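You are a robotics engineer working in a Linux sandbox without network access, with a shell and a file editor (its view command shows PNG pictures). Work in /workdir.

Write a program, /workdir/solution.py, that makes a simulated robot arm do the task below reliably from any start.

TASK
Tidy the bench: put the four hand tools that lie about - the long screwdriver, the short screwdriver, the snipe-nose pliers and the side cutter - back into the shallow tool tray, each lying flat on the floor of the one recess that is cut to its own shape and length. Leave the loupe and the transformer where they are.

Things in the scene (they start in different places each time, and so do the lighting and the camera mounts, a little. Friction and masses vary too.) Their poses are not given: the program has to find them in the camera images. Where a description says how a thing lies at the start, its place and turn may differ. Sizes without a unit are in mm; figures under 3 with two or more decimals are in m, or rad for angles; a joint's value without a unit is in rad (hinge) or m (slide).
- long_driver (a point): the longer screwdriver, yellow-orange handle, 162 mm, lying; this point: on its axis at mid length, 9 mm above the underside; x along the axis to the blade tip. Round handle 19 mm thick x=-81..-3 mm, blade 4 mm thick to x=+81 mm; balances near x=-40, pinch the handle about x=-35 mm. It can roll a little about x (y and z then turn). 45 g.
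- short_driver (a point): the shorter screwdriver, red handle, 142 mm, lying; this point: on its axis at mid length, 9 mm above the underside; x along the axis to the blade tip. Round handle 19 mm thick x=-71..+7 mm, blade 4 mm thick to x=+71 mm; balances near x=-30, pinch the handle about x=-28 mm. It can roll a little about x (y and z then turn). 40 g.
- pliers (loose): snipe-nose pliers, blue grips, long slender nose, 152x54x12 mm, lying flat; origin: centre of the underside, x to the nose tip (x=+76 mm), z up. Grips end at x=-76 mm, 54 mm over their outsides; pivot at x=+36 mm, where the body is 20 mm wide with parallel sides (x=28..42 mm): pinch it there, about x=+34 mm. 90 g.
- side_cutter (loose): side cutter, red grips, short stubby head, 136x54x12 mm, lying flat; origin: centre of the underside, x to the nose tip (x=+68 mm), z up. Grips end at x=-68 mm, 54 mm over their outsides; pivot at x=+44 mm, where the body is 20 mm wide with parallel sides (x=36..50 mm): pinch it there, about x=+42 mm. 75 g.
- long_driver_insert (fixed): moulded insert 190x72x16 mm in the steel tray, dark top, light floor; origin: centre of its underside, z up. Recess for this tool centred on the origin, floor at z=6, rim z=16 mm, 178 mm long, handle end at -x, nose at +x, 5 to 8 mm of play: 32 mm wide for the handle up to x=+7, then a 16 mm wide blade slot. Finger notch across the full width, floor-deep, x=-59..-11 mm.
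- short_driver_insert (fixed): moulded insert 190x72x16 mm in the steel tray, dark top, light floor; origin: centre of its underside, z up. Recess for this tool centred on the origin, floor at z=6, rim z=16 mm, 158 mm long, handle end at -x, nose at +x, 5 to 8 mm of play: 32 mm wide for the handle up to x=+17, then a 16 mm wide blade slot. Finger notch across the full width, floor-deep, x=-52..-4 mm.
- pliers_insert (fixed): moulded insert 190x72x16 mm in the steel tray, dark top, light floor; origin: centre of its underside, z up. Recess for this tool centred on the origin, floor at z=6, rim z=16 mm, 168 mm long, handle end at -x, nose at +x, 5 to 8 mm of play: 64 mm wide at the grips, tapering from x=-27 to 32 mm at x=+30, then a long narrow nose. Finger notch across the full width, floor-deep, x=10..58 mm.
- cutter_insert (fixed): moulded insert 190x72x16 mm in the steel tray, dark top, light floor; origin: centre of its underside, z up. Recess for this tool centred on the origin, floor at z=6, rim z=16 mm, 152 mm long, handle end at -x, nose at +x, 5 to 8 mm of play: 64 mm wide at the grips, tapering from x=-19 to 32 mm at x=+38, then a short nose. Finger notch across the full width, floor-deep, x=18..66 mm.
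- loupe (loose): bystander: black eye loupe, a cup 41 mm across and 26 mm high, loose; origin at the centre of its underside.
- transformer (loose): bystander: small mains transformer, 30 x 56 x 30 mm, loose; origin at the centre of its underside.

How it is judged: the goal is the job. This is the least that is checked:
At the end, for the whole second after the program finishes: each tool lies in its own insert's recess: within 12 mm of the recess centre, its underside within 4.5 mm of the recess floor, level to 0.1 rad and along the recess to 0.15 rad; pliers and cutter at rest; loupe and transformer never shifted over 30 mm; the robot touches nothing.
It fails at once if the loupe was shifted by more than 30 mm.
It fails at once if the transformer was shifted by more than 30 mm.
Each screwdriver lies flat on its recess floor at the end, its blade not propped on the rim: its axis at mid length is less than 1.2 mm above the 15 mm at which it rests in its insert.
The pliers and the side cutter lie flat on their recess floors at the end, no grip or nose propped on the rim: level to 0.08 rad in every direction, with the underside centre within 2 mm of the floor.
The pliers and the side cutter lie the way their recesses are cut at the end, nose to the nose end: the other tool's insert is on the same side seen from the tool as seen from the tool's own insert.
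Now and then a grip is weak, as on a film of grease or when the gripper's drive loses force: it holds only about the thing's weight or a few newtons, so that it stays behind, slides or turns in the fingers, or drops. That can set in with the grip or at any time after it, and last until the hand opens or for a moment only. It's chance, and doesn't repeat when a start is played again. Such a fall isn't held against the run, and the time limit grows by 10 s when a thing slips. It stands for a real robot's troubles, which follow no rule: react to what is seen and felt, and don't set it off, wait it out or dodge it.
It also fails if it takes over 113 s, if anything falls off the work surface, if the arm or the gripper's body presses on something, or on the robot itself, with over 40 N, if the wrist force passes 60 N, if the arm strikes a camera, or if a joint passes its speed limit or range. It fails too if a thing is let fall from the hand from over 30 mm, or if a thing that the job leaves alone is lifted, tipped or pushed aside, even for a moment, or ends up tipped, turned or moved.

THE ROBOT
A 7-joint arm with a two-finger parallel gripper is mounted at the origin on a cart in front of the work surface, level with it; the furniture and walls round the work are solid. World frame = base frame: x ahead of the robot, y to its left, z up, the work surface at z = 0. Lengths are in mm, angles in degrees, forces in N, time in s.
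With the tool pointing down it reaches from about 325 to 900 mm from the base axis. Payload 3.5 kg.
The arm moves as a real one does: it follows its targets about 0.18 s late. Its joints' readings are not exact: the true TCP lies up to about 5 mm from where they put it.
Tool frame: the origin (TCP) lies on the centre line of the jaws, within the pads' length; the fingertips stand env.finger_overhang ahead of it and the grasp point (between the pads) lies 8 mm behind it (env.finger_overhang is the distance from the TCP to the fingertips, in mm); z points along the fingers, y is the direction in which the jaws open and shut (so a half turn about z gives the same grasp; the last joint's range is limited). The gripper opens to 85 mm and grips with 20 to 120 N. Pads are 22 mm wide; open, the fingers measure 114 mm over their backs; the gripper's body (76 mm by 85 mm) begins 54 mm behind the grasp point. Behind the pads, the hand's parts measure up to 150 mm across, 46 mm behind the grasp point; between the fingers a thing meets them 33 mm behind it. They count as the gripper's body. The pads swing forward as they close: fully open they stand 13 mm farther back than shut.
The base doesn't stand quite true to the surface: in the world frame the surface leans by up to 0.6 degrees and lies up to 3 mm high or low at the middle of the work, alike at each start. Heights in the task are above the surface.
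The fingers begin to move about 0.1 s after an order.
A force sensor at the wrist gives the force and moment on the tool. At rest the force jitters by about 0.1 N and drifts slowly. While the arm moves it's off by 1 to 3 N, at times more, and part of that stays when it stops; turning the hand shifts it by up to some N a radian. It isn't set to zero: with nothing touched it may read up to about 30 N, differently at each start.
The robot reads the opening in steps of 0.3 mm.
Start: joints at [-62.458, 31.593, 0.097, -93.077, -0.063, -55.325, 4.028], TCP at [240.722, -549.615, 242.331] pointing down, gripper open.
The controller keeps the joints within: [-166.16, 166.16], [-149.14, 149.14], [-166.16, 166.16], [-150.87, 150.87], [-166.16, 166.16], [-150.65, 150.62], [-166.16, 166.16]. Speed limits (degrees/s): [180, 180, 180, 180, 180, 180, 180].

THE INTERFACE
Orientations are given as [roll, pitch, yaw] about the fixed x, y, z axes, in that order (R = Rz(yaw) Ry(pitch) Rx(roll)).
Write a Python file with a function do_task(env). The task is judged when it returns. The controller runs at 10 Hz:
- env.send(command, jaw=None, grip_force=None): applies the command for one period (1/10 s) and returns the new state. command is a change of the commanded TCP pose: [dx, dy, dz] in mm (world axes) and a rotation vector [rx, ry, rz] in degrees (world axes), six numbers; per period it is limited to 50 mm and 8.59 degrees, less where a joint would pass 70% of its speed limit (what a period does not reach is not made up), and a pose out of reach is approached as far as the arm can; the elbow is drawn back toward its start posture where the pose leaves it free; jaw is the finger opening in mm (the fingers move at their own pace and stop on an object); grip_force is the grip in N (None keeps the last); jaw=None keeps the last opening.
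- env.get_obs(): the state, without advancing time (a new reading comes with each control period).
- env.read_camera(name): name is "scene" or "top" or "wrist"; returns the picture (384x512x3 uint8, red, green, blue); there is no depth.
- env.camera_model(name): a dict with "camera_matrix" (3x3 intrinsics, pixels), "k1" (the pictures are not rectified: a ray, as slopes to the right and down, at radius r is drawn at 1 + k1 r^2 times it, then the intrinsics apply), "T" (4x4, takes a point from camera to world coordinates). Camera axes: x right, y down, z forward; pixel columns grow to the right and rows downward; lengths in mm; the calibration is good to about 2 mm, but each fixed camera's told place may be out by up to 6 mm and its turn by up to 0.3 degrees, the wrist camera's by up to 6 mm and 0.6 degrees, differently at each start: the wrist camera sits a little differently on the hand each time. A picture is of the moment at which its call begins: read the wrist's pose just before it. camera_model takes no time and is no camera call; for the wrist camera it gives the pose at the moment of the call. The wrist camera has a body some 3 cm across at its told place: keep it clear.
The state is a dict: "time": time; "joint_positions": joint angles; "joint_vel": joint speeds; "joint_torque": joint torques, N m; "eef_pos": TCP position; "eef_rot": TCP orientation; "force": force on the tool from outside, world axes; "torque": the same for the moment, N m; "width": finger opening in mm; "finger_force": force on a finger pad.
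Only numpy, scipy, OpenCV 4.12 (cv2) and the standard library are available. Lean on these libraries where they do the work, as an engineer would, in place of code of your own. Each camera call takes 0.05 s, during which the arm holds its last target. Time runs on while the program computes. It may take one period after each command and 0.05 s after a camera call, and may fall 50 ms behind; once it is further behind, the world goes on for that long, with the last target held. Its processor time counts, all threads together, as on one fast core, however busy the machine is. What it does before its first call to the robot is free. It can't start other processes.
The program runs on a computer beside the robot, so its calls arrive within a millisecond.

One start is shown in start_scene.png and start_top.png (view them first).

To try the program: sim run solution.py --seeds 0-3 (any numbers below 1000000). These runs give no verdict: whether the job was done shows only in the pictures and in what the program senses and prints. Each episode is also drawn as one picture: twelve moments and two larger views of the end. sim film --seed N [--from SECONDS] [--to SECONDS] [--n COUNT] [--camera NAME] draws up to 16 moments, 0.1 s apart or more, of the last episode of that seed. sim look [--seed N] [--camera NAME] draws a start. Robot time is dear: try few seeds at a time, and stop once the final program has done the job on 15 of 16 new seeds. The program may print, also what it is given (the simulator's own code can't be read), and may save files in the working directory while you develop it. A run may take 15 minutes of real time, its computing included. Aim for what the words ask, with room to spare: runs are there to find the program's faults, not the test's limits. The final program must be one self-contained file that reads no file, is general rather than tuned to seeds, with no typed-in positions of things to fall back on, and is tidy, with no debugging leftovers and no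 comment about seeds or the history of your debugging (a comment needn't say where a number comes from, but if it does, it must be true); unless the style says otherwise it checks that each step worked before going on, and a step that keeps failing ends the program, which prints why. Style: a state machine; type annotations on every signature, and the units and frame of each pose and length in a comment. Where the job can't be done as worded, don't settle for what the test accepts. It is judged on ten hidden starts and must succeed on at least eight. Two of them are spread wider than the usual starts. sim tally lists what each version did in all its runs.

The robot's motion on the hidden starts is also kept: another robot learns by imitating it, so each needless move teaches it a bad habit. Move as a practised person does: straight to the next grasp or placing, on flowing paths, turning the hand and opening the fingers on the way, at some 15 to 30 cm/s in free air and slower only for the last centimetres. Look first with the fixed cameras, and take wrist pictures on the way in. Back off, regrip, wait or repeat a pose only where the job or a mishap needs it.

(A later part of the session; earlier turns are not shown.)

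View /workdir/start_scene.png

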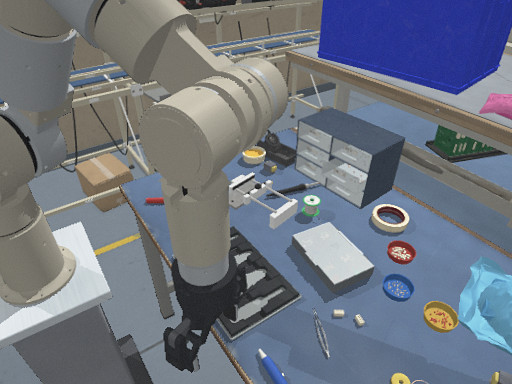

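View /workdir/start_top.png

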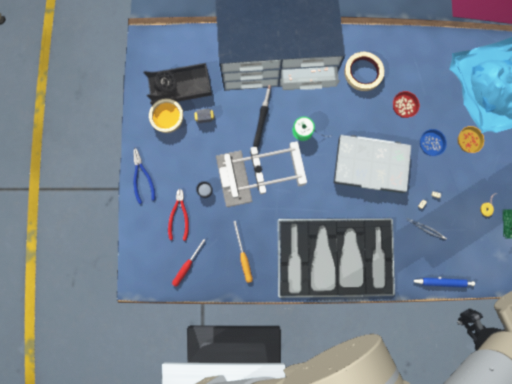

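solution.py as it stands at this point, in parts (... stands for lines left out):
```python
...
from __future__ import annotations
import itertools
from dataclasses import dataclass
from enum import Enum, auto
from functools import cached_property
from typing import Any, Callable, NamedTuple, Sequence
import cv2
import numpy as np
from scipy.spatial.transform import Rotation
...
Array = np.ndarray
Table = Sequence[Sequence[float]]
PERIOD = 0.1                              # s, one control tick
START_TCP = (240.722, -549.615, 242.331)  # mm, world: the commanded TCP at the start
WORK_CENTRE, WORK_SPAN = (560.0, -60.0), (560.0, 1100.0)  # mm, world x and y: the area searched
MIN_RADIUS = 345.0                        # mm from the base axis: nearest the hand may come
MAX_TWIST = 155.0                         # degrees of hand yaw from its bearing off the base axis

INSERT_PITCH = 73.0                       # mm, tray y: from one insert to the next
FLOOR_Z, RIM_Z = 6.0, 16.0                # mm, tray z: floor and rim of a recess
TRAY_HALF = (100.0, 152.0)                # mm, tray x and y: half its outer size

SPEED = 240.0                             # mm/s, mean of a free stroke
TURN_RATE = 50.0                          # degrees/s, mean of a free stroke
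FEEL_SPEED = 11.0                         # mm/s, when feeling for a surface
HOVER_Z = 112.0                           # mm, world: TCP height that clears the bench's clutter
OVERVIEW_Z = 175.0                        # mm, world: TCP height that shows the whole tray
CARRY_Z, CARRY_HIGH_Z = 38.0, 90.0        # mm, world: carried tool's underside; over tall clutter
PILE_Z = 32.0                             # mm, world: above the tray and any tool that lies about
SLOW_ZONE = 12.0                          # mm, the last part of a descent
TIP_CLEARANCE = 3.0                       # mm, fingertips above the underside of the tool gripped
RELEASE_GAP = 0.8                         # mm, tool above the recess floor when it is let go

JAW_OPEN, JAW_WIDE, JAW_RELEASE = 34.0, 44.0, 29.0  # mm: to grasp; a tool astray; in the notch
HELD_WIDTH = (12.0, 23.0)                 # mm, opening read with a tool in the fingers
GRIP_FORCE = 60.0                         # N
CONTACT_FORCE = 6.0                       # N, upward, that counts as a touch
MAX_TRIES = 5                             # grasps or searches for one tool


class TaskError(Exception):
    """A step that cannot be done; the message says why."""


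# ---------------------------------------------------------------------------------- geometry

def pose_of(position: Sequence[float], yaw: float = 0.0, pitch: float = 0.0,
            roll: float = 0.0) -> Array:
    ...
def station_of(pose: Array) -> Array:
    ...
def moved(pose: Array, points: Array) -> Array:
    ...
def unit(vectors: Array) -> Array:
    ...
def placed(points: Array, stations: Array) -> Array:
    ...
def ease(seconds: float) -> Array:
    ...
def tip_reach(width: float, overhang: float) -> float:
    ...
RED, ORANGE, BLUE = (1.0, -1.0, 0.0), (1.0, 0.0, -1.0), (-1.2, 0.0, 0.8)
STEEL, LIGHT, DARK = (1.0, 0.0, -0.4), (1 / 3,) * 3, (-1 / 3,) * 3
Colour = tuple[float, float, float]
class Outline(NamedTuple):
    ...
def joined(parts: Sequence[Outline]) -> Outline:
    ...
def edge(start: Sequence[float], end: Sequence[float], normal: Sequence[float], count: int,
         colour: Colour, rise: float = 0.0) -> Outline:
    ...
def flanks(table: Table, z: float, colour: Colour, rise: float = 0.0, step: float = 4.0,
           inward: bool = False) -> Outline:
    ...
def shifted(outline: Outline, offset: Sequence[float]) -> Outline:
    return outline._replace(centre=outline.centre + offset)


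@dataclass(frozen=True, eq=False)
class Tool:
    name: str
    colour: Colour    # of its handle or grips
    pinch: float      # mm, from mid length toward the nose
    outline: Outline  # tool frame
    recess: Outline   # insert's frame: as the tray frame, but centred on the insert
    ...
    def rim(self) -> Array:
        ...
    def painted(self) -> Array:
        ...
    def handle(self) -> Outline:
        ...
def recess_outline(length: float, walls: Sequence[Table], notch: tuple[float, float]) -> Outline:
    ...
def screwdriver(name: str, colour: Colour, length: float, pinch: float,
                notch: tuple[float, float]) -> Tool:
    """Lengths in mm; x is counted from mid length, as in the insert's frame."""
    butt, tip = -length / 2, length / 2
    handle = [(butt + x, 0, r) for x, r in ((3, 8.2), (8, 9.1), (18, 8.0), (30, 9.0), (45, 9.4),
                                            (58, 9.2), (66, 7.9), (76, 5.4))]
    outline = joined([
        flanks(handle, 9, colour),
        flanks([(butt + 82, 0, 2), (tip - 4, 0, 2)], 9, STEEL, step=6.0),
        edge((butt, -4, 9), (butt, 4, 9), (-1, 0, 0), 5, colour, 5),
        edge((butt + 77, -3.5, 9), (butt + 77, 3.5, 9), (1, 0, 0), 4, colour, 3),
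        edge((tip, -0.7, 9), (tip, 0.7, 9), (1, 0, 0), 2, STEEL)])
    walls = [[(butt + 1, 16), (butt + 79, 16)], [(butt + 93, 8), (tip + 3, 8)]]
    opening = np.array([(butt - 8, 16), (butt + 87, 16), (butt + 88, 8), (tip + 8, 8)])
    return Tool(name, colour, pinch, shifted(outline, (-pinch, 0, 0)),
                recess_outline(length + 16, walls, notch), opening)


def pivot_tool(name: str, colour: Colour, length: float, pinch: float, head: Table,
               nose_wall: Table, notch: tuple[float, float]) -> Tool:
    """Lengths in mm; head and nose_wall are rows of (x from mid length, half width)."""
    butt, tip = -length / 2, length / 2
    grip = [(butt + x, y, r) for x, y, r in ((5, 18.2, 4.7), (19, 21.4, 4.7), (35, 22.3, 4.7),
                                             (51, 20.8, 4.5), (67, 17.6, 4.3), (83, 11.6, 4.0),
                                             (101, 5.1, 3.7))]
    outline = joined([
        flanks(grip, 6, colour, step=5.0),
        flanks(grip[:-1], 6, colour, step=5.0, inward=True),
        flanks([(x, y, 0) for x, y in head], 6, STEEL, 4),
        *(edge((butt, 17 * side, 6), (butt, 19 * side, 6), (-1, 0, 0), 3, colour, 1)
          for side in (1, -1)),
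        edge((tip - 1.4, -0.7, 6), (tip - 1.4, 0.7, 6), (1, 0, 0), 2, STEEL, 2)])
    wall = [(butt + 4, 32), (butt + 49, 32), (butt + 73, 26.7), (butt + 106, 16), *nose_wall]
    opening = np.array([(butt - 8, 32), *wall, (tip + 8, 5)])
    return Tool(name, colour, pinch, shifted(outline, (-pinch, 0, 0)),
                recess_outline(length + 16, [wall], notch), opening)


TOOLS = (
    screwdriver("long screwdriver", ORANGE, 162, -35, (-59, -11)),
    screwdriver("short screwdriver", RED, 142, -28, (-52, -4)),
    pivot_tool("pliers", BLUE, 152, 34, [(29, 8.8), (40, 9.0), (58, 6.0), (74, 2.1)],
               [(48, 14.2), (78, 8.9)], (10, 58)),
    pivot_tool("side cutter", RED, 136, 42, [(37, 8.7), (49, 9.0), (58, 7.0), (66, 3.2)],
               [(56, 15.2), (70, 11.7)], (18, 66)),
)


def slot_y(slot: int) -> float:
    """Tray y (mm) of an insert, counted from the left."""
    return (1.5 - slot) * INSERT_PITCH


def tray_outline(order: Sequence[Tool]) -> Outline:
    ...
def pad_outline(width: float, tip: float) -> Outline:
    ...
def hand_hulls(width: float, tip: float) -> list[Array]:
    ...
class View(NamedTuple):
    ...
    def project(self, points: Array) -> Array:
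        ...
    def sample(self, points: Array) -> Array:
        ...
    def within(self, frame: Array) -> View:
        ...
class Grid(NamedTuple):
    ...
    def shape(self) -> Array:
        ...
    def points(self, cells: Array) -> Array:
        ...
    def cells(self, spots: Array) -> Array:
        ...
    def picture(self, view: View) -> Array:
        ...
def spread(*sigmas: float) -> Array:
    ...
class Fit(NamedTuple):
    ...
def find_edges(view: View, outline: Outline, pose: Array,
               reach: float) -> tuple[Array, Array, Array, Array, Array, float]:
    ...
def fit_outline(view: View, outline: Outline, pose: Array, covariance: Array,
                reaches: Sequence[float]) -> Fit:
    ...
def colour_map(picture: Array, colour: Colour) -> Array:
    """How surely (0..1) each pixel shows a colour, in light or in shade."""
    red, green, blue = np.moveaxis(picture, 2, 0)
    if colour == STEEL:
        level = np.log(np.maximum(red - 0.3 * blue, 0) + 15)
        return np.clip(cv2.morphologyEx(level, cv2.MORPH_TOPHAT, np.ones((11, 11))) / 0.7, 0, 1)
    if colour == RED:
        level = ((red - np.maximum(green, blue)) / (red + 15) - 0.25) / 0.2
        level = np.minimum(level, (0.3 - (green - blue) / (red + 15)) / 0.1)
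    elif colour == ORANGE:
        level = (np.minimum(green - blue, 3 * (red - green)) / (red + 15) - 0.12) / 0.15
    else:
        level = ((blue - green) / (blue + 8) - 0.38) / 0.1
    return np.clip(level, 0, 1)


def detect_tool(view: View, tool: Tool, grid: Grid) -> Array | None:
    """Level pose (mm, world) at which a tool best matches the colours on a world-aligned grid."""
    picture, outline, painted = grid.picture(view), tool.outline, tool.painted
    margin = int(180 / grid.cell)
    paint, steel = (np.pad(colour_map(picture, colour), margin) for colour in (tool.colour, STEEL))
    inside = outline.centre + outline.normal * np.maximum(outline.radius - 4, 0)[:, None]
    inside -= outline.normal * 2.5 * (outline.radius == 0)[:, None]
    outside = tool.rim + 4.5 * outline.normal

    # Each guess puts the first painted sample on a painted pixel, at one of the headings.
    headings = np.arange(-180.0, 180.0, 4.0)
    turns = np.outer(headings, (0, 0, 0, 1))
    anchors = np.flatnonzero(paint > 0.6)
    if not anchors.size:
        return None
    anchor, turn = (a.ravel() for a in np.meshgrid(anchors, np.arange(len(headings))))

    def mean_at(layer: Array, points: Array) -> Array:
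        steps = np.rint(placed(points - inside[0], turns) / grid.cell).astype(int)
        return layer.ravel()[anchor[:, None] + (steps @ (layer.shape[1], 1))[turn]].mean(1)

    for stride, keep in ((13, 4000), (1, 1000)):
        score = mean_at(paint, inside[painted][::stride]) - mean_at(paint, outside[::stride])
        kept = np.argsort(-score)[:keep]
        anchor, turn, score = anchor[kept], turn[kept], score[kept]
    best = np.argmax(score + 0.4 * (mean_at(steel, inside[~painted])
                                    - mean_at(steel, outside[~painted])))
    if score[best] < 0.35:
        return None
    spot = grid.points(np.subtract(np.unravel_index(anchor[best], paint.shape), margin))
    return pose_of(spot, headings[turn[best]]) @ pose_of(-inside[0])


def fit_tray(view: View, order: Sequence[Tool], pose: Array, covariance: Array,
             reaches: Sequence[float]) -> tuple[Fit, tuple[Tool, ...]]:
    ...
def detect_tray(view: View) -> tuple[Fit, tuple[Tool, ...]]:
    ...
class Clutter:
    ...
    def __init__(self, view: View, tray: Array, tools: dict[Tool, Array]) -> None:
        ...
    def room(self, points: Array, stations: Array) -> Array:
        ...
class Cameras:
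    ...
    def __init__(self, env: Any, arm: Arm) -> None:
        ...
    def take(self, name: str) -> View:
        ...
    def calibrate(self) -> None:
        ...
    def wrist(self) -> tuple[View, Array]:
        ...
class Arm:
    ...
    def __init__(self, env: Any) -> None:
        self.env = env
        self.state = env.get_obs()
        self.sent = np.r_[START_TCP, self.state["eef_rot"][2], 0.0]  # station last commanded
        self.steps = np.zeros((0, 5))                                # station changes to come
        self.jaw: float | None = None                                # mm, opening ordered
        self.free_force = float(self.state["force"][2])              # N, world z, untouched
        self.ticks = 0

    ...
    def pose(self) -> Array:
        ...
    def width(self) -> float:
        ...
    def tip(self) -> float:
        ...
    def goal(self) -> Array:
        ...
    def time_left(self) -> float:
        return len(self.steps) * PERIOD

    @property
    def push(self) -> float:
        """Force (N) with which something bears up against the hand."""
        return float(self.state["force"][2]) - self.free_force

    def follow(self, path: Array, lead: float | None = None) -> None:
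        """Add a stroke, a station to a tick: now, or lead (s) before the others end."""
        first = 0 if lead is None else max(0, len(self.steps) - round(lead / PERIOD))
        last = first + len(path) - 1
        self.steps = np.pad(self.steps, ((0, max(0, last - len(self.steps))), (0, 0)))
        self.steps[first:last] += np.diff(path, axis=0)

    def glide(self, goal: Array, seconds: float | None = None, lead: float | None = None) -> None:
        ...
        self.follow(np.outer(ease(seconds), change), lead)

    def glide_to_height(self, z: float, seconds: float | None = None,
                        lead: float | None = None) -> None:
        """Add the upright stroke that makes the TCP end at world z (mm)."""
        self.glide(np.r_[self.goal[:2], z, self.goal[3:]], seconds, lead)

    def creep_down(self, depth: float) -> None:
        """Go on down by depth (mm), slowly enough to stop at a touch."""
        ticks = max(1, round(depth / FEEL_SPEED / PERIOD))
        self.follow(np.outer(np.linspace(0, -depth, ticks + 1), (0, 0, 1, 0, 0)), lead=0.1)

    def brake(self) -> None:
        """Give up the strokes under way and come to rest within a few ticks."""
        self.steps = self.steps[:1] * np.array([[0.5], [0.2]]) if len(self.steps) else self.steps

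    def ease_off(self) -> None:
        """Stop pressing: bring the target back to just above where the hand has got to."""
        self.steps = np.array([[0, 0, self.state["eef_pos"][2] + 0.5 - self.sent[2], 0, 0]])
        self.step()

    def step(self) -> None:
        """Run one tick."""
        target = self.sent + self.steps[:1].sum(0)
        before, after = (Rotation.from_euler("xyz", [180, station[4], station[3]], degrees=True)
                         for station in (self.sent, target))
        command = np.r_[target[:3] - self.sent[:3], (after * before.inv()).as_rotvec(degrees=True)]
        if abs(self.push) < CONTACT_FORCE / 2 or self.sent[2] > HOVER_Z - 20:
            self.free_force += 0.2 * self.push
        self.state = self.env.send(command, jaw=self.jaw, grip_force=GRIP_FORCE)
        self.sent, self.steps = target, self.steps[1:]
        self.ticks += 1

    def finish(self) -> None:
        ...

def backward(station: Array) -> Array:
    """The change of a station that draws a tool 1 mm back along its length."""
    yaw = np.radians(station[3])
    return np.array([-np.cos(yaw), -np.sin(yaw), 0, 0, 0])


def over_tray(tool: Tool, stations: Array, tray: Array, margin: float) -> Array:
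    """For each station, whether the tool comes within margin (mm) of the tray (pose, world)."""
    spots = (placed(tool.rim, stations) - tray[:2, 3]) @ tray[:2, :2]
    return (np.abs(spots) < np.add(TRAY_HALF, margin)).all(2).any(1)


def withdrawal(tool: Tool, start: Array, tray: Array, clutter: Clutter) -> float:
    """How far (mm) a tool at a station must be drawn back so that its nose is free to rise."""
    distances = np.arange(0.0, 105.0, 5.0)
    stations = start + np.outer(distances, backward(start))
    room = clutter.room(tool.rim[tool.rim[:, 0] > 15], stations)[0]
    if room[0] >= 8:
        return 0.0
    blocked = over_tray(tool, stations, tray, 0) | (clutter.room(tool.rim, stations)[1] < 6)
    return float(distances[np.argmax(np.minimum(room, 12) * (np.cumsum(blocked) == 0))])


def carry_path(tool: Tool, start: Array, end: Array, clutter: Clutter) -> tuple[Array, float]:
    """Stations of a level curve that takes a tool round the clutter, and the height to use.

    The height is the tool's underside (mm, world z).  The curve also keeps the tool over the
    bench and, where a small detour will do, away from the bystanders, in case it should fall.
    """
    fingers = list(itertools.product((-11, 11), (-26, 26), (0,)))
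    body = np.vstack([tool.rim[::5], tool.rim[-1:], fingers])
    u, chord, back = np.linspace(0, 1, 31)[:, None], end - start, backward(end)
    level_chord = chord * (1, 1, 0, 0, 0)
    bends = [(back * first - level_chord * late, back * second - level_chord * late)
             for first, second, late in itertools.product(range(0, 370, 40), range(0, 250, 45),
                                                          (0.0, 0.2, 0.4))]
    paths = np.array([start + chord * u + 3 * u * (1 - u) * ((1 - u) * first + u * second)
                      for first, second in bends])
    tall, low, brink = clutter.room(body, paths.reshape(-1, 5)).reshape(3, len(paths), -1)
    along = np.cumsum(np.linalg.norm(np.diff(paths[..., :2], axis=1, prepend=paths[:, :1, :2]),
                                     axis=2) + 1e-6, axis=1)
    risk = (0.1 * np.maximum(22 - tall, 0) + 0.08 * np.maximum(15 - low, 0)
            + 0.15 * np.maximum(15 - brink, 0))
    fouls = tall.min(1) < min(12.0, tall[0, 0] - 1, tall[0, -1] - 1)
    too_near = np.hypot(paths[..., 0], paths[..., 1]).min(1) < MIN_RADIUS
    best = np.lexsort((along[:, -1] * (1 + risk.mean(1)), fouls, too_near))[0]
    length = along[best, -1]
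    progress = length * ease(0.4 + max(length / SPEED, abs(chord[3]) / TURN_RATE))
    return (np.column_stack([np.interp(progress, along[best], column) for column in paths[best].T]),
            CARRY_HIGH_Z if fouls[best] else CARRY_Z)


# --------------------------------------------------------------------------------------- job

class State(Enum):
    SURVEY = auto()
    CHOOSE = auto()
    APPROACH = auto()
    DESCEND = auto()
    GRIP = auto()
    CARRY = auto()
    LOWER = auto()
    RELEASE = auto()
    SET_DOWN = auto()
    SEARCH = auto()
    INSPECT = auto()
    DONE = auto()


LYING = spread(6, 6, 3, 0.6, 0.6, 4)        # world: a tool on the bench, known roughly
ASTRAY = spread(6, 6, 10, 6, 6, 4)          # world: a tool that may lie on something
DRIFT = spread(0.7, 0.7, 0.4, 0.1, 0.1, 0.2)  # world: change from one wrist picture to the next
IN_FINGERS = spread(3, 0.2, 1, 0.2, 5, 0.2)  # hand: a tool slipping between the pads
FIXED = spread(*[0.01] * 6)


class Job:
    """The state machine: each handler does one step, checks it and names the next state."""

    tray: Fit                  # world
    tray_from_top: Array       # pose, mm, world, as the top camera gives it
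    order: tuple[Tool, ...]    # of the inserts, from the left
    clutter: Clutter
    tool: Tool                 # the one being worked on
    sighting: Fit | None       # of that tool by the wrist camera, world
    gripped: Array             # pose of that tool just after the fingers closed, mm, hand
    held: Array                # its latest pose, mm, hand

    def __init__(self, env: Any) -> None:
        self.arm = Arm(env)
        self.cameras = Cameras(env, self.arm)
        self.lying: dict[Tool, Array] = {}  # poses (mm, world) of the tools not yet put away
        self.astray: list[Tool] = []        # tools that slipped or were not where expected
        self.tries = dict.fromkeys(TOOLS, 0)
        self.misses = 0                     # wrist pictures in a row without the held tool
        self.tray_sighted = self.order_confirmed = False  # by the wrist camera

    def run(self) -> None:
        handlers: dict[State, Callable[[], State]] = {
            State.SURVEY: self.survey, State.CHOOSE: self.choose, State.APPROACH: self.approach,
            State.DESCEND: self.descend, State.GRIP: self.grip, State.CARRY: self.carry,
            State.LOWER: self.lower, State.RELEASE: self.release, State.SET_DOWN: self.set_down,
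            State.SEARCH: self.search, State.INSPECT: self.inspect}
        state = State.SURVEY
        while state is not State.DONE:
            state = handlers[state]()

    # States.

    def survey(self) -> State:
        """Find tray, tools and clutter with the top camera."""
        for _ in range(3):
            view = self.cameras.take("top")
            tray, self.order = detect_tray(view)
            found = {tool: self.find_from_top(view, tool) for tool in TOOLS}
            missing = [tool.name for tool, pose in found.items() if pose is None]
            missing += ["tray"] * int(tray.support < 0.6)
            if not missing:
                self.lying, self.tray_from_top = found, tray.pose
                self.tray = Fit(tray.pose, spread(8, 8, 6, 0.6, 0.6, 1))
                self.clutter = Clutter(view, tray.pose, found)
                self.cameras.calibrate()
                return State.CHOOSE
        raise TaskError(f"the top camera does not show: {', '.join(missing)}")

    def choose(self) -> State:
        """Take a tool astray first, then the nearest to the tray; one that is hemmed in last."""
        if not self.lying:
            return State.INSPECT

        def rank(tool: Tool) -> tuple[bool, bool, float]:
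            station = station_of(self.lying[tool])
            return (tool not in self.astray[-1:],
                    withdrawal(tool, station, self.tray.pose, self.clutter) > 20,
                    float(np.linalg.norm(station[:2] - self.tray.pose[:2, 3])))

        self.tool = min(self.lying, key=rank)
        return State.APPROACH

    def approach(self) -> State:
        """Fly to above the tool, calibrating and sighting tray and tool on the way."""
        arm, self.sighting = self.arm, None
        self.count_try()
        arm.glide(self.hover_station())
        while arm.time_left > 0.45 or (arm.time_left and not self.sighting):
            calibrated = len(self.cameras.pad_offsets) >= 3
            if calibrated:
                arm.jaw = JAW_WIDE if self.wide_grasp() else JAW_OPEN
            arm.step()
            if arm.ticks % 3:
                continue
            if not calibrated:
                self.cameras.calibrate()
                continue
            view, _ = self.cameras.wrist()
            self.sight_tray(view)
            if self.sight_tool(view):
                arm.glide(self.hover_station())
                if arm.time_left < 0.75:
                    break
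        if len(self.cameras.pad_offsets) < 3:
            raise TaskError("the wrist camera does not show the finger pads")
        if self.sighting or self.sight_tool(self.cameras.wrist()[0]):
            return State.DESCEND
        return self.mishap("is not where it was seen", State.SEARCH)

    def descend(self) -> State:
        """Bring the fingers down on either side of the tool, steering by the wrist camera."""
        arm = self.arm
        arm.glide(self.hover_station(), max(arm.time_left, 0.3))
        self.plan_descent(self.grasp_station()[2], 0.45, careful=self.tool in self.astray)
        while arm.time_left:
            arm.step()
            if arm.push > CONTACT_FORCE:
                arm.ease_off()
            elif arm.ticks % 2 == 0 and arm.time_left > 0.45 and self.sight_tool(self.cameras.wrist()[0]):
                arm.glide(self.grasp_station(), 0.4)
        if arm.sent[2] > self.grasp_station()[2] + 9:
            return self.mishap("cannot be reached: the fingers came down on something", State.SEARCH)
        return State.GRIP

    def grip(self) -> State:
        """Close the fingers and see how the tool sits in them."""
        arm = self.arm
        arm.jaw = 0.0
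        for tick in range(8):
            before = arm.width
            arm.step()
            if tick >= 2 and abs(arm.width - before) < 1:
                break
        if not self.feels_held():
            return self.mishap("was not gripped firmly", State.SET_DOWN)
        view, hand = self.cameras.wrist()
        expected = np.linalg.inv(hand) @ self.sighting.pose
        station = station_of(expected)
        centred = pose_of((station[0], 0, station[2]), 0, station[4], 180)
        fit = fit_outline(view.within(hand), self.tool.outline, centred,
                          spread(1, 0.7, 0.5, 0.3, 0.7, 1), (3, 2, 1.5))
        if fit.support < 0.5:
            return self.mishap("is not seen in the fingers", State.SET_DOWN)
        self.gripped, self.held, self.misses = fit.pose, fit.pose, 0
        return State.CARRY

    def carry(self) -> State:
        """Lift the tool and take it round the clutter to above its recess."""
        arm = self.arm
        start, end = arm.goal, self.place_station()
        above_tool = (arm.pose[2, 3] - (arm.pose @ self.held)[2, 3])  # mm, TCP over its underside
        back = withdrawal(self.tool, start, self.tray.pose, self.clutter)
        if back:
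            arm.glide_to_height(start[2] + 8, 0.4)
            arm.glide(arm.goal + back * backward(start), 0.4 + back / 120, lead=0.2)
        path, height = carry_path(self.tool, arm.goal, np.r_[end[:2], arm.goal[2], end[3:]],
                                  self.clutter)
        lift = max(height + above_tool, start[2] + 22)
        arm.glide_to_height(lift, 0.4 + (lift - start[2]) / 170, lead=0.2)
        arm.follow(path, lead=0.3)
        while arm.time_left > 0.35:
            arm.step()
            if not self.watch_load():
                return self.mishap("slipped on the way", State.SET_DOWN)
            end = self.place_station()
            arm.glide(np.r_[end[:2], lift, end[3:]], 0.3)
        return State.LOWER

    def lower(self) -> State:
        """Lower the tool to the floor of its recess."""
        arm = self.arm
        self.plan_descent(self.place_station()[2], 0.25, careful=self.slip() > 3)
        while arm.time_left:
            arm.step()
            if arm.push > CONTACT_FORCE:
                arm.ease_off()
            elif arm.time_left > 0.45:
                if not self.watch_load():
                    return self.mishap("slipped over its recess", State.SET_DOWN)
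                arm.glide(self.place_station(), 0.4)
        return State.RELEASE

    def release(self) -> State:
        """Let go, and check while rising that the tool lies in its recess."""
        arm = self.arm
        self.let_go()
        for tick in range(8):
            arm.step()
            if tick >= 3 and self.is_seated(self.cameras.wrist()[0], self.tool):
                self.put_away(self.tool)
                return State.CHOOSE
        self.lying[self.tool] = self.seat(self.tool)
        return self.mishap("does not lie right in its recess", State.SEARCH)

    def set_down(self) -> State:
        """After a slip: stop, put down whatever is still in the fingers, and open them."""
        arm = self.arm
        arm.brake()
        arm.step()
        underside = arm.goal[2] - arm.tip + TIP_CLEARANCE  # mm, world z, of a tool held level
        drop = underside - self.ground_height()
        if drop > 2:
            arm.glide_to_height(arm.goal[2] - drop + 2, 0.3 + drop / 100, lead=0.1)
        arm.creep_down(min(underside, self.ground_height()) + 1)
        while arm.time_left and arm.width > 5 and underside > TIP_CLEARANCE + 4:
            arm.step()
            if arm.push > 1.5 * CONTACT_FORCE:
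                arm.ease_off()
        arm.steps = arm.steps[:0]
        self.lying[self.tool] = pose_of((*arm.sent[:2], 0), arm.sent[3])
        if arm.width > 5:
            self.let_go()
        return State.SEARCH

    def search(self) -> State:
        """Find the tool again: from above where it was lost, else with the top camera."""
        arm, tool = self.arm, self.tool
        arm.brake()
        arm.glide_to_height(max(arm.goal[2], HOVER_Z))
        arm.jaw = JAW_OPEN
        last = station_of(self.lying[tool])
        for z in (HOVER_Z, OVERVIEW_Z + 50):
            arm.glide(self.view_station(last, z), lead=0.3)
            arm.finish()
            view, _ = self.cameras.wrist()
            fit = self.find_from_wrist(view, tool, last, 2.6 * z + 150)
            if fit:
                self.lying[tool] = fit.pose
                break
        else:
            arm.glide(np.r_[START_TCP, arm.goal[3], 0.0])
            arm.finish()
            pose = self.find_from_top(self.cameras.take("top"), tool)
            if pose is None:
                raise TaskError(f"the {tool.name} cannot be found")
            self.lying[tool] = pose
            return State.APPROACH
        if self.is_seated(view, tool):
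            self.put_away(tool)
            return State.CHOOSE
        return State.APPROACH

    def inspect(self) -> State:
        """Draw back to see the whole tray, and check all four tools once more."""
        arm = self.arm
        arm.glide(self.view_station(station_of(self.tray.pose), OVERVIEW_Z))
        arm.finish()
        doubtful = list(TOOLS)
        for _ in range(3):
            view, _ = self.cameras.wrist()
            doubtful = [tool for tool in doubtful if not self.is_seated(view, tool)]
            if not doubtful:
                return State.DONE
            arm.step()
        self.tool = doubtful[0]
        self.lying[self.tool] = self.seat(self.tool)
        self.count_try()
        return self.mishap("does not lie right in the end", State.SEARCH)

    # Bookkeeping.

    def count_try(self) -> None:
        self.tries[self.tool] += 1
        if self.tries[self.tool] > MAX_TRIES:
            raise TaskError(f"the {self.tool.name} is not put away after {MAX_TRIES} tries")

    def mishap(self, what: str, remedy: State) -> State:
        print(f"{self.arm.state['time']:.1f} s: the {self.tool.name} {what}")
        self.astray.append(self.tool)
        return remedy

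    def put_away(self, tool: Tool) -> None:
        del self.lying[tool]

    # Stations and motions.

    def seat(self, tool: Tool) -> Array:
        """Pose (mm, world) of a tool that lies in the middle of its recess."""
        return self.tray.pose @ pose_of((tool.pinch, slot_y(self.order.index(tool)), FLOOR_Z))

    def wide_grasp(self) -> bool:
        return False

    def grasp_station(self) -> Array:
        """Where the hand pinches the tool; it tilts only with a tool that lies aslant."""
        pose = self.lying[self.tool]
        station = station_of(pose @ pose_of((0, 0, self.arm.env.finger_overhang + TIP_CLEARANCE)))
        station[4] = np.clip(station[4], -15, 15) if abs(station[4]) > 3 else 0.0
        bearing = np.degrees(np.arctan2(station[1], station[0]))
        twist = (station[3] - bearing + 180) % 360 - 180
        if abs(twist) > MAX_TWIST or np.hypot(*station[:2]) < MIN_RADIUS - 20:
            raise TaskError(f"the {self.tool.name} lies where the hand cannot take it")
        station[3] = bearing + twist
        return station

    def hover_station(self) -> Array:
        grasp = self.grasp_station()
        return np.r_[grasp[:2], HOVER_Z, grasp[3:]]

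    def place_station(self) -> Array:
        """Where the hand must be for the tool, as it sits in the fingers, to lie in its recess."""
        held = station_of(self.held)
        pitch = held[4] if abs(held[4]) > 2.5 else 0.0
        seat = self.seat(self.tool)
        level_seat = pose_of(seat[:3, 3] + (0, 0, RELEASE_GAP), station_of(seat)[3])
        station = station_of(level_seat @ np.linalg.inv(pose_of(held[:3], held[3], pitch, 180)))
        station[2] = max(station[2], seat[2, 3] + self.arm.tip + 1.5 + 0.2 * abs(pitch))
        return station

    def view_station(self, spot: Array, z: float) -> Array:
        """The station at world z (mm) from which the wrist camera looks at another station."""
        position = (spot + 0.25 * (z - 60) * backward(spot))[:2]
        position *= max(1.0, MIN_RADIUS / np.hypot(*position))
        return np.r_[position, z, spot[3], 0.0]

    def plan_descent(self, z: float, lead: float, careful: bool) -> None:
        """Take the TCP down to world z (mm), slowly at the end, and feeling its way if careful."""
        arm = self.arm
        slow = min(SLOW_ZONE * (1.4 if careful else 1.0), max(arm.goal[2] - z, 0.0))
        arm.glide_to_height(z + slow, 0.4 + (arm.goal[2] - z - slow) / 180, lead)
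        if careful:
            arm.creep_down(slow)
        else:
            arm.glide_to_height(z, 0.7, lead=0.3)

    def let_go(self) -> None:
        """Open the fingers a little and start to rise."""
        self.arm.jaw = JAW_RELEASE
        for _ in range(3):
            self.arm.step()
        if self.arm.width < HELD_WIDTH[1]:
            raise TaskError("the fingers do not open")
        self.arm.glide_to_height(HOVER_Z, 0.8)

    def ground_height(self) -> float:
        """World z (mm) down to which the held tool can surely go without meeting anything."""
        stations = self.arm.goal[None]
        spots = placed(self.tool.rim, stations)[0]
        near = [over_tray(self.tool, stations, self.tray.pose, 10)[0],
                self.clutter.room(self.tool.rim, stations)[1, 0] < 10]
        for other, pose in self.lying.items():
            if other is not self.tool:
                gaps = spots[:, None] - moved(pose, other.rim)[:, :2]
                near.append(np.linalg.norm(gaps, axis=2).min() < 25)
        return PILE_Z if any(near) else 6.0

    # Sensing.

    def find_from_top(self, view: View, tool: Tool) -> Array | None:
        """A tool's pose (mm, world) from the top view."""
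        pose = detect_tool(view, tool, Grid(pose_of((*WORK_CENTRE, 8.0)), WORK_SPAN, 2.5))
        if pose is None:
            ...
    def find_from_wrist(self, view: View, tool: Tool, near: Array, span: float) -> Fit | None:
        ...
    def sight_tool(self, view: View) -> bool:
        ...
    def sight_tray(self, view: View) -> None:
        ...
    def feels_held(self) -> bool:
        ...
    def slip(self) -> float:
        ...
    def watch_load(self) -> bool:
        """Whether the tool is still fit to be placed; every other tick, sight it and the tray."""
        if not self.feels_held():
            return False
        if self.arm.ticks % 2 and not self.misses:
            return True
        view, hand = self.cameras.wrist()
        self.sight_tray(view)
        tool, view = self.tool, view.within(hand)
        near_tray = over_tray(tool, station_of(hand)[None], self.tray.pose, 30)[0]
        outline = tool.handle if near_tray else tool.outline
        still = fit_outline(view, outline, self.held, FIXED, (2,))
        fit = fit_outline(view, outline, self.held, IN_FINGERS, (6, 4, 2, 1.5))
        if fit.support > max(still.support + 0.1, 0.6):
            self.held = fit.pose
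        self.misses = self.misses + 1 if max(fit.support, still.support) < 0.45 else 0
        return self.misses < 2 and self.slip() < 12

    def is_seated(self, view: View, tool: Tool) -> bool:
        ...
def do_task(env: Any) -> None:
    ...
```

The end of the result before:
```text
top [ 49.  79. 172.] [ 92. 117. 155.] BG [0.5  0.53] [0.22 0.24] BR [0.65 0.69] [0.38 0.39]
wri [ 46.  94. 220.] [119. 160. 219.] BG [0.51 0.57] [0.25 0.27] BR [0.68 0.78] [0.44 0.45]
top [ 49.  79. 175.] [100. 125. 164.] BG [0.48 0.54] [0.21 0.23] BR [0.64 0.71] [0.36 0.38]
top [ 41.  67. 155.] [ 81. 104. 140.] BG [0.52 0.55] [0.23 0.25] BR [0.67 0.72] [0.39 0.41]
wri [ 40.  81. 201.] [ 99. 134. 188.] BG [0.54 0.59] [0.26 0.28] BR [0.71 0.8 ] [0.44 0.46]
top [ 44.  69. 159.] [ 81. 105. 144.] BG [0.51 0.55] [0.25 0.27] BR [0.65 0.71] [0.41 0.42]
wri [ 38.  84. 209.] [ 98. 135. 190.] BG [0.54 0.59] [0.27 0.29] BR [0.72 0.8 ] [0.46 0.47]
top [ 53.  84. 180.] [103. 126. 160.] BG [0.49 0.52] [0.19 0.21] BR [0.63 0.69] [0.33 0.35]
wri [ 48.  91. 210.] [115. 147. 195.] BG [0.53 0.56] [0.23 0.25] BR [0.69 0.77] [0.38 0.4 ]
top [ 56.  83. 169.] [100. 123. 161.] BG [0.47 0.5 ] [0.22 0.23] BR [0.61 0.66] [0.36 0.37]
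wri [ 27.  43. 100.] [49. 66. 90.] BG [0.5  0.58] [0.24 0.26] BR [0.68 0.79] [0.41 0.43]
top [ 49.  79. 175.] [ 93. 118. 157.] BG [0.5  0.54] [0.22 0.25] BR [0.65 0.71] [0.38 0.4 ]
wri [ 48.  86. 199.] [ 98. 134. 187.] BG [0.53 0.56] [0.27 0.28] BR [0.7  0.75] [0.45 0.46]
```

```bash
cd /workdir; python3 - <<'E'
exec(open('dev/ed.py').read())
rep("(blue + 8) - 0.38) / 0.1","(blue + 8) - 0.35) / 0.1")
rep('''    # Each guess puts the first painted sample on a painted pixel, at one of the headings.
''','''    # Each guess puts a point of the handle on a painted pixel, at one of the headings.
    pivot = inside[np.argmin(np.abs(inside[:, 0] + 20))]
''')
rep("placed(points - inside[0], turns)","placed(points - pivot, turns)"); rep("pose_of(-inside[0])","pose_of(-pivot)")
between("SPEED = 240.0","class TaskError",'''SPEED = 240.0                             # mm/s, mean of a free stroke
TURN_RATE = 50.0                          # degrees/s, mean of a free stroke
FEEL_SPEED = 7.0                          # mm/s, where the fingers may meet something
HOVER_Z = 112.0                           # mm, world: TCP height that clears the bench's clutter
SEARCH_Z, OVERVIEW_Z = 135.0, 175.0       # mm, world: TCP heights that show a tool; the tray
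CARRY_Z, CARRY_HIGH_Z = 38.0, 90.0        # mm, world: carried tool's underside; over tall clutter
LOW_CLUTTER, TALL_CLUTTER = 30.0, 72.0    # mm above the bench
SLOW_ZONE = 12.0                          # mm, the last part of a descent
TIP_CLEARANCE = 3.0                       # mm, fingertips above the underside of the tool gripped
RELEASE_GAP, SLIPPED_GAP = 0.8, 4.5       # mm of air under a tool let go; under one that slipped
MAX_SLIP = 12.0                           # mm that a held tool's end may move and still be placed

JAW_OPEN, JAW_RELEASE = 34.0, 29.0        # mm: to grasp; to let go within the finger notch
HELD_WIDTH = (12.0, 23.0)                 # mm, opening read with a tool in the fingers
GRIP_FORCE = 60.0                         # N
TOUCH_SLOW, TOUCH_FAST = 4.0, 8.0         # N, upward, that count as a touch: creeping; otherwise
MAX_TRIES = 6                             # grasps for one tool


''')
rep('''    pinch: float      # mm, from mid length toward the nose
''','''    pinch: float      # mm, from mid length toward the nose
    height: float     # mm, as it lies
''')
rep("return Tool(name, colour, pinch, shifted(outline, (-pinch, 0, 0)),\n                recess_outline(length + 16, walls","return Tool(name, colour, pinch, 19.0, shifted(outline, (-pinch, 0, 0)),\n                recess_outline(length + 16, walls")
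rep("return Tool(name, colour, pinch, shifted(outline, (-pinch, 0, 0)),\n                recess_outline(length + 16, [wall]","return Tool(name, colour, pinch, 12.0, shifted(outline, (-pinch, 0, 0)),\n                recess_outline(length + 16, [wall]")
rep("        self.ticks = 0\n","        self.speed = 0.0                                             # mm/s, last commanded\n        self.ticks = 0\n")
rep('''    def follow(self''','''    @property
    def touches(self) -> bool:
        return self.push > (TOUCH_SLOW if self.speed < 1.5 * FEEL_SPEED else TOUCH_FAST)

    def follow(self''')
between("    def creep_down(","    def step(",'''    def creep_down(self, depth: float) -> None:
        """Go on down by depth (mm), slowly enough to stop at a touch."""
        ticks = max(1, round(depth / FEEL_SPEED / PERIOD))
        self.follow(np.outer(np.linspace(0, -depth, ticks + 1), (0, 0, 1, 0, 0)), lead=0.1)

    def brake(self) -> None:
        """Give up the strokes under way: stay at this height and roll out within two ticks."""
        self.steps = self.steps[:1].sum(0) * np.outer((0.5, 0.2), (1, 1, 0, 1, 1))
        self.steps[0, 2] = self.state["eef_pos"][2] - self.sent[2]

    def ease_off(self) -> None:
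        """Stop pressing: pull the target up sharply, then settle just above the touch."""
        self.steps = np.outer((self.state["eef_pos"][2] + 3.0 - self.sent[2], -2.2), (0, 0, 1, 0, 0))
        self.finish()

''')
rep("if abs(self.push) < CONTACT_FORCE / 2 or","if abs(self.push) < TOUCH_SLOW / 2 or")
rep("        self.ticks += 1\n","        self.speed = float(np.linalg.norm(command[:3])) / PERIOD\n        self.ticks += 1\n")
between("def over_tray(","def withdrawal",'''def over_tray(points: Array, stations: Array, tray: Array, margin: float) -> Array:
    """For each station, whether points (tool frame) come within margin (mm) of the tray."""
    spots = (placed(points, stations) - tray[:2, 3]) @ tray[:2, :2]
    return (np.abs(spots) < np.add(TRAY_HALF, margin)).all(2).any(1)


''')
rep("over_tray(tool, stations, tray, 0)","over_tray(tool.rim, stations, tray, 0)")
rep("over_tray(tool, station_of(hand)","over_tray(tool.rim, station_of(hand)")
rep("    SET_DOWN = auto()\n","    SET_DOWN = auto()\n    REGRIP = auto()\n")
rep("            State.SEARCH: self.search, State.INSPECT: self.inspect}","            State.REGRIP: self.regrip, State.SEARCH: self.search, State.INSPECT: self.inspect}")
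rep("        self.tries = dict","        self.stowed: dict[Tool, Array] = {}  # and of those that are\n        self.bench_z = 0.0                  # mm, world, where the last tool lay\n        self.tries = dict")
rep("arm.jaw = JAW_WIDE if self.wide_grasp() else JAW_OPEN","arm.jaw = JAW_OPEN")
rep("        self.count_try()\n        arm.glide(self.hover_station())","        self.count_try()\n        arm.glide(self.hover_station())")
between("    def descend(","    def grip(",'''    def descend(self) -> State:
        """Bring the fingers down on either side of the tool, steering by the wrist camera."""
        arm, grasp = self.arm, self.grasp_station()
        arm.glide(np.r_[grasp[:2], arm.goal[2], grasp[3:]], max(arm.time_left, 0.3))
        blind = 0.0  # mm, the part of the way on which the fingers may meet something
        if self.tool in self.astray:
            ground = self.ground(FINGERTIPS, grasp)
            if ground > self.bench_z:
                blind = max(0.0, ground + arm.env.finger_overhang + TIP_CLEARANCE - grasp[2])
        else:
            self.bench_z = self.lying[self.tool][2, 3]
        self.plan_descent(grasp[2], 0.45, blind)
        while arm.time_left:
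            arm.step()
            if arm.touches:
                arm.ease_off()
            elif arm.ticks % 2 == 0 and arm.time_left > 0.45 and arm.speed > 1.5 * FEEL_SPEED:
                if self.sight_tool(self.cameras.wrist()[0]):
                    arm.glide(self.grasp_station(), 0.4)
        if arm.sent[2] > self.grasp_station()[2] + self.tool.height / 2 + 1:
            return self.mishap("is out of reach: the fingers came down on something", State.SEARCH)
        return State.GRIP

''')
between("    def lower(","    def inspect(",'''    def lower(self) -> State:
        """Lower the tool to the floor of its recess, and stop a little short if it slips now."""
        arm, secure = self.arm, True
        self.plan_descent(self.place_station()[2], 0.25, 0.0)
        while arm.time_left:
            arm.step()
            if arm.touches:
                arm.ease_off()
            elif secure and arm.time_left > 0.45:
                secure = self.watch_load()
                arm.glide(self.place_station() if secure else arm.goal + (0, 0, SLIPPED_GAP, 0, 0),
                          0.4)
            elif arm.width < HELD_WIDTH[0]:
                return self.mishap("fell over its recess", State.SET_DOWN)
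        return State.RELEASE

    def release(self) -> State:
        """Let go, and check while rising that the tool lies in its recess."""
        arm = self.arm
        self.open_fingers(JAW_RELEASE)
        arm.glide_to_height(HOVER_Z, 0.8)
        for tick in range(8):
            arm.step()
            if tick >= 3 and self.is_seated(self.cameras.wrist()[0], self.tool):
                return self.put_away()
        self.lying[self.tool] = self.seat(self.tool)
        return self.mishap("does not lie right in its recess", State.SEARCH)

    def set_down(self) -> State:
        """After a slip: stop, put down whatever is still in the fingers, and open them."""
        arm, tool = self.arm, self.tool
        while (arm.time_left and arm.width > HELD_WIDTH[0] and arm.sent[2] > self.bench_z + 45
               and self.clutter.room(tool.rim, arm.sent[None])[:2].min() < 5):
            arm.step()  # not on to the clutter or a bystander
        arm.brake()
        if np.linalg.norm(arm.goal[:2] - self.lying[tool][:2, 3]) > 10:
            self.lying[tool] = pose_of((*arm.goal[:2], self.ground(tool.rim, arm.goal)), arm.goal[3])
        rest = self.grasp_station()[2] + SLIPPED_GAP
        if arm.goal[2] > rest + 3:
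            arm.glide_to_height(rest, 0.4 + (arm.goal[2] - rest) / 100, lead=0.1)
            while arm.time_left and arm.width > HELD_WIDTH[0]:
                arm.step()
                if arm.touches:
                    arm.ease_off()
            arm.steps = arm.steps[:0]
        self.open_fingers(JAW_OPEN)
        on_bench = self.lying[tool][2, 3] < self.bench_z + 4
        return State.REGRIP if on_bench else State.SEARCH

    def regrip(self) -> State:
        """Take the tool again from here, if it lies on the bench between the open fingers."""
        view, hand = self.cameras.wrist()
        fit = fit_outline(view, self.tool.outline, self.lying[self.tool],
                          spread(4, 4, 1, 0.3, 0.3, 3), (8, 5, 3, 2))
        offset = station_of(np.linalg.inv(hand) @ fit.pose)
        if fit.support < 0.75 or abs(offset[1]) > 5 or abs(offset[3]) > 8:
            return State.SEARCH
        self.count_try()
        self.sighting, self.lying[self.tool] = fit, fit.pose
        return State.DESCEND

    def search(self) -> State:
        """Find the tool again: from above where it was lost, else with the top camera."""
        arm, tool = self.arm, self.tool
        arm.jaw = JAW_OPEN
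        if arm.goal[2] < HOVER_Z:
            arm.glide_to_height(HOVER_Z)
        middle = station_of(self.lying[tool] @ pose_of((-tool.pinch, 0, 0)))
        for z in (SEARCH_Z, SEARCH_Z + 100):
            arm.glide(self.view_station(middle, z), lead=0.45)
            arm.finish()
            view, _ = self.cameras.wrist()
            if self.is_seated(view, tool):
                return self.put_away()
            fit = self.find_from_wrist(view, tool, middle, 2.6 * z + 50)
            if fit:
                self.lying[tool] = fit.pose
                return State.CHOOSE
        arm.glide(np.r_[START_TCP, 0.0, 0.0])
        arm.finish()
        pose = self.find_from_top(self.cameras.take("top"), tool)
        if pose is None:
            raise TaskError(f"the {tool.name} cannot be found")
        self.lying[tool] = pose
        return State.CHOOSE

''')
rep("        self.lying[self.tool] = self.seat(self.tool)\n        self.count_try()","        self.lying[self.tool] = self.stowed.pop(self.tool)\n        self.count_try()")
between("    def put_away(","    # Stations",'''    def put_away(self) -> State:
        del self.lying[self.tool]
        self.stowed[self.tool] = self.seat(self.tool)
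        return State.CHOOSE

''')
between("    def wide_grasp","    def grasp_station","")
rep("position = (spot + 0.25 * (z - 60) * backward(spot))[:2]","position = (spot + 40 * backward(spot))[:2]")
between("    def plan_descent(","    # Sensing.",'''    def plan_descent(self, z: float, lead: float, blind: float) -> None:
        """Take the TCP down to world z (mm): slowly at the end, and creeping the last blind mm."""
        arm = self.arm
        fast = arm.goal[2] - z - blind - SLOW_ZONE
        if fast > 0:
            arm.glide_to_height(arm.goal[2] - fast, 0.4 + fast / 180, lead)
        blind = min(blind, max(arm.goal[2] - z, 0.0))
        arm.glide_to_height(z + blind, 0.3 + abs(arm.goal[2] - z - blind) / 30, lead=0.3)
        if blind:
            arm.creep_down(blind)

    def open_fingers(self, width: float) -> None:
        """Open the fingers to a width (mm)."""
        self.arm.jaw = width
        for tick in range(8):
            self.arm.step()
            if tick and self.arm.width > width - 2:
                return
        if self.arm.width < HELD_WIDTH[1]:
            raise TaskError("the fingers do not open")

    def ground(self, points: Array, station: Array) -> float:
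        """World z (mm) of the highest thing known to be under points (tool frame) at a station."""
        tall, low, _ = self.clutter.room(points, station[None])[:, 0]
        heights = [self.bench_z + max(TALL_CLUTTER * (tall < 3), LOW_CLUTTER * (low < 3))]
        if over_tray(points, station[None], self.tray.pose, 2)[0]:
            heights.append(self.tray.pose[2, 3] + RIM_Z)
        spots = placed(points, station[None])[0]
        for other, pose in (self.lying | self.stowed).items():
            gaps = np.linalg.norm(spots[:, None] - moved(pose, other.rim)[:, :2], axis=2)
            if other is not self.tool and gaps.min() < 7:
                heights.append(pose[2, 3] + other.height)
        return float(max(heights))

''')
rep("self.slip() < 12","self.slip() < MAX_SLIP")
rep("def slot_y(",'''# Points (mm, tool frame) under the fingers when they stand open for a grasp.
FINGERTIPS = np.array([(x, side * (JAW_OPEN / 2 + y), 0) for x in (-11, 0, 11)
                       for y in (0, 7, 14) for side in (1, -1)])


def slot_y(''')
done()
E
python3 dev/t_top.py 0 30 | cut -c1-130
cat > dev/inject.py <<'E'
"""Harness plus made-up faults: the fingers open in mid-carry, to exercise the recovery."""
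exec(open('/workdir/dev/harness.py').read())
rng=np.random.default_rng(); plan={}; fired={}
def HOOK(j,state,jaw,force):
    if state=='carry':
        t=j.tool
        if t not in plan: plan[t]=rng.uniform(-60,190)   # mm left of the tray's centre... or never reached
        y=(j.arm.sent[:2]-j.tray.pose[:2,3])@j.tray.pose[:2,1]
        goal=S.slot_y(j.order.index(t))
        if t not in fired and j.arm.sent[2]>48 and y<max(plan[t],goal+45): fired[t]=j.arm.ticks; print('   drop',t.name,'at tray y',round(y),'slots',[o.name[:2] for o in j.order])
    if any(0<=j.arm.ticks-k<2 for k in fired.values()): return 30.,force
    return jaw,force
E
sim run dev/inject.py --seeds 11-12 | grep -v drawn
```

```text
0 1.0 ['si', 'sh', 'lo', 'pl'] [0.95 1.   0.98 1.  ] [(0.0, 38.0), (0.0, 38.0), (0.0, 38.0), (0.0, 38.0)] [0.24 0.19 0.02 0.02]
1 0.99 ['lo', 'sh', 'pl', 'si'] [0.99 1.   0.98 1.  ] [(0.0, 38.0), (0.0, 38.0), (0.0, 38.0), (0.0, 38.0)] [0.23 0.15 0.02 0.02]
2 0.98 ['si', 'lo', 'pl', 'sh'] [0.82 0.86 0.94 0.98] [(60.0, 38.0), (0.0, 38.0), (0.0, 38.0), (0.0, 38.0)] [0.22 0.15 0.02 0.02]
3 1.0 ['pl', 'si', 'lo', 'sh'] [0.9  0.98 0.98 0.98] [(0.0, 38.0), (0.0, 38.0), (0.0, 38.0), (0.0, 38.0)] [0.23 0.17 0.02 0.02]
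4 1.0 ['pl', 'lo', 'sh', 'si'] [1.   1.   0.98 1.  ] [(0.0, 38.0), (0.0, 38.0), (0.0, 38.0), (0.0, 38.0)] [0.24 0.13 0.02 0.02]
5 1.0 ['sh', 'pl', 'si', 'lo'] [0.93 0.89 0.96 0.98] [(0.0, 38.0), (0.0, 38.0), (0.0, 38.0), (0.0, 38.0)] [0.27 0.16 0.02 0.02]
6 1.0 ['si', 'lo', 'sh', 'pl'] [0.97 0.98 0.98 0.98] [(0.0, 38.0), (0.0, 38.0), (0.0, 38.0), (0.0, 38.0)] [0.25 0.13 0.02 0.02]
7 1.0 ['lo', 'si', 'pl', 'sh'] [1.   0.98 0.99 1.  ] [(0.0, 38.0), (0.0, 38.0), (0.0, 38.0), (0.0, 38.0)] [0.24 0.15 0.02 0.02]
8 1.0 ['pl', 'si', 'lo', 'sh'] [0.93 1.   0.96 0.98] [(0.0, 38.0), (0.0, 38.0), (0.0, 38.0), (0.0, 38.0)] [0.26 0.16 0.02 0.02]
9 0.99 ['si', 'pl', 'sh', 'lo'] [0.84 0.88 0.97 0.98] [(20.0, 38.0), (0.0, 38.0), (0.0, 38.0), (0.0, 38.0)] [0.23 0.15 0.02 0.02]
10 1.0 ['pl', 'si', 'lo', 'sh'] [0.9  0.98 0.97 0.98] [(0.0, 38.0), (0.0, 38.0), (0.0, 38.0), (0.0, 38.0)] [0.22 0.14 0.02 0.02]
11 0.97 ['sh', 'pl', 'lo', 'si'] [0.9  0.86 0.98 1.  ] [(0.0, 38.0), (0.0, 38.0), (0.0, 38.0), (0.0, 38.0)] [0.22 0.16 0.02 0.02]
12 1.0 ['pl', 'sh', 'si', 'lo'] [0.99 0.95 0.96 0.98] [(0.0, 38.0), (0.0, 38.0), (0.0, 38.0), (0.0, 38.0)] [0.23 0.14 0.02 0.02]
13 1.0 ['si', 'lo', 'sh', 'pl'] [0.9  1.   0.98 1.  ] [(25.0, 38.0), (0.0, 38.0), (0.0, 38.0), (0.0, 38.0)] [0.22 0.13 0.02 0.02]
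14 1.0 ['sh', 'si', 'lo', 'pl'] [1.   0.92 0.98 1.  ] [(0.0, 38.0), (0.0, 38.0), (0.0, 38.0), (0.0, 38.0)] [0.22 0.16 0.02 0.02]
15 0.99 ['lo', 'si', 'sh', 'pl'] [1.   0.85 0.98 1.  ] [(0.0, 38.0), (0.0, 38.0), (0.0, 38.0), (0.0, 38.0)] [0.24 0.14 0.02 0.02]
16 1.0 ['pl', 'sh', 'si', 'lo'] [0.88 0.86 0.97 0.98] [(0.0, 38.0), (0.0, 38.0), (0.0, 38.0), (0.0, 38.0)] [0.25 0.15 0.02 0.02]
17 1.0 ['pl', 'sh', 'lo', 'si'] [1.   0.98 0.98 1.  ] [(0.0, 38.0), (0.0, 38.0), (0.0, 38.0), (0.0, 38.0)] [0.22 0.12 0.02 0.02]
18 0.99 ['pl', 'si', 'lo', 'sh'] [0.88 0.98 0.96 0.98] [(0.0, 38.0), (0.0, 38.0), (0.0, 38.0), (0.0, 38.0)] [0.21 0.15 0.02 0.02]
19 1.0 ['lo', 'si', 'sh', 'pl'] [0.93 0.97 0.97 0.98] [(0.0, 38.0), (0.0, 38.0), (0.0, 38.0), (0.0, 38.0)] [0.23 0.17 0.02 0.02]
20 0.82 ['si', 'sh', 'lo', 'pl'] [0.9  0.97 0.98 1.  ] [(0.0, 38.0), (0.0, 38.0), (0.0, 38.0), (0.0, 38.0)] [0.21 0.16 0.02 0.02]
21 0.98 ['si', 'sh', 'lo', 'pl'] [0.97 0.98 0.98 0.98] [(0.0, 38.0), (0.0, 38.0), (0.0, 38.0), (0.0, 38.0)] [0.24 0.16 0.02 0.02]
22 1.0 ['lo', 'si', 'sh', 'pl'] [0.96 0.98 0.97 0.98] [(0.0, 38.0), (0.0, 38.0), (0.0, 38.0), (0.0, 38.0)] [0.26 0.15 0.02 0.02]
23 0.97 ['si', 'pl', 'lo', 'sh'] [0.79 0.95 0.96 0.98] [(0.0, 38.0), (0.0, 38.0), (0.0, 38.0), (0.0, 38.0)] [0.23 0.14 0.02 0.02]
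24 0.96 ['pl', 'lo', 'si', 'sh'] [0.92 1.   0.97 1.  ] [(0.0, 38.0), (0.0, 38.0), (0.0, 38.0), (0.0, 38.0)] [0.23 0.14 0.02 0.02]
25 0.99 ['lo', 'si', 'pl', 'sh'] [0.86 0.95 0.96 0.98] [(0.0, 38.0), (0.0, 38.0), (0.0, 38.0), (0.0, 38.0)] [0.23 0.16 0.02 0.02]
26 1.0 ['sh', 'si', 'pl', 'lo'] [0.92 0.92 0.97 0.98] [(0.0, 38.0), (0.0, 38.0), (0.0, 38.0), (0.0, 38.0)] [0.22 0.14 0.02 0.02]
27 0.99 ['si', 'pl', 'lo', 'sh'] [0.84 0.95 0.97 0.98] [(0.0, 38.0), (0.0, 38.0), (0.0, 38.0), (0.0, 38.0)] [0.21 0.14 0.02 0.02]
28 1.0 ['sh', 'lo', 'si', 'pl'] [0.86 0.97 0.98 1.  ] [(0.0, 38.0), (0.0, 38.0), (0.0, 38.0), (0.0, 38.0)] [0.22 0.14 0.02 0.02]
29 0.99 ['lo', 'si', 'sh', 'pl'] [0.99 0.98 0.96 0.98] [(0.0, 38.0), (0.0, 38.0), (0.0, 38.0), (0.0, 38.0)] [0.22 0.15 0.02 0.02]
seed 11: ran (28.42 s, 0.32 s of it while the program computed)
  peaks (forces smoothed over 0.04 s; joint_speed as a share of its limit): {'wrist_N': 25.87, 'joint_speed': 0.2}
  printed:
       drop side cutter at tray y 164 slots ['sh', 'pl', 'lo', 'si']
    6.8 s: the side cutter slipped on the way
    11.4 s: the side cutter is out of reach: the fingers came down on something
    15.1 s: the side cutter is out of reach: the fingers came down on something
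    18.5 s: the side cutter is out of reach: the fingers came down on something
    22.2 s: the side cutter is out of reach: the fingers came down on something
    25.9 s: the side cutter is out of reach: the fingers came down on something
    Stopped: the side cutter is not put away after 6 tries.
    [(0.0, 'approach'), (6.8, 'set_down'), (7.5, 'search'), (8.6, 'approach'), (11.4, 'search'), (12.5, 'approach'), (15.1, 'search'), (16.2, 'approach'), (18.5, 'search'), (19.6, 'approach'), (22.2, 'search'), (23.3, 'approach'), (25.9, 'search'), (27.0, 'approach')]
    pads [-6.2  1.7  1.1] max push (26.5, 'descend', 18.4)
       side cutter [ 0.  0.  0. -0.  0.] 0.0
    /workdir/data/r_2174979.pkl
seed 12: ran (65.3 s, 0.45 s of it while the program computed)
  peaks (forces smoothed over 0.04 s; joint_speed as a share of its limit): {'wrist_N': 12.13, 'joint_speed': 0.22}
  printed:
       drop side cutter at tray y 96 slots ['pl', 'sh', 'si', 'lo']
    7.4 s: the side cutter slipped on the way
       drop short screwdriver at tray y 77 slots ['pl', 'sh', 'si', 'lo']
    23.9 s: the short screwdriver fell over its recess
       drop long screwdriver at tray y 144 slots ['pl', 'sh', 'si', 'lo']
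    37.9 s: the long screwdriver slipped on the way
       drop pliers at tray y 147 slots ['pl', 'sh', 'si', 'lo']
    54.6 s: the pliers fell over its recess
    All four tools lie in their recesses.
    [(0.0, 'approach'), (7.4, 'set_down'), (8.1, 'search'), (9.2, 'approach'), (16.9, 'approach'), (23.9, 'set_down'), (24.3, 'search'), (25.1, 'approach'), (31.2, 'approach'), (37.9, 'set_down'), (38.6, 'search'), (39.4, 'approach'), (46.5, 'approach'), (54.6, 'set_down'), (55.0, 'search'), (56.0, 'approach'), (62.7, 'inspect')]
    pads [ 0.7 -0.3 -3.6] max push (12.4, 'grip', 51.5)
       long screwdriver [-0.3 -1.2 -0.3  0.1 -0.1] 1.0
       short screwdriver [ 0.3 -1.3 -0.5 -0.1 -0.1] 1.0
       pliers [ 0.6 -2.1 -0.4  1.9 -0.2] 1.0
       side cutter [ 2.5 -1.  -0.4  1.  -0.2] 1.0
    /workdir/data/r_2176027.pkl
2 run
```

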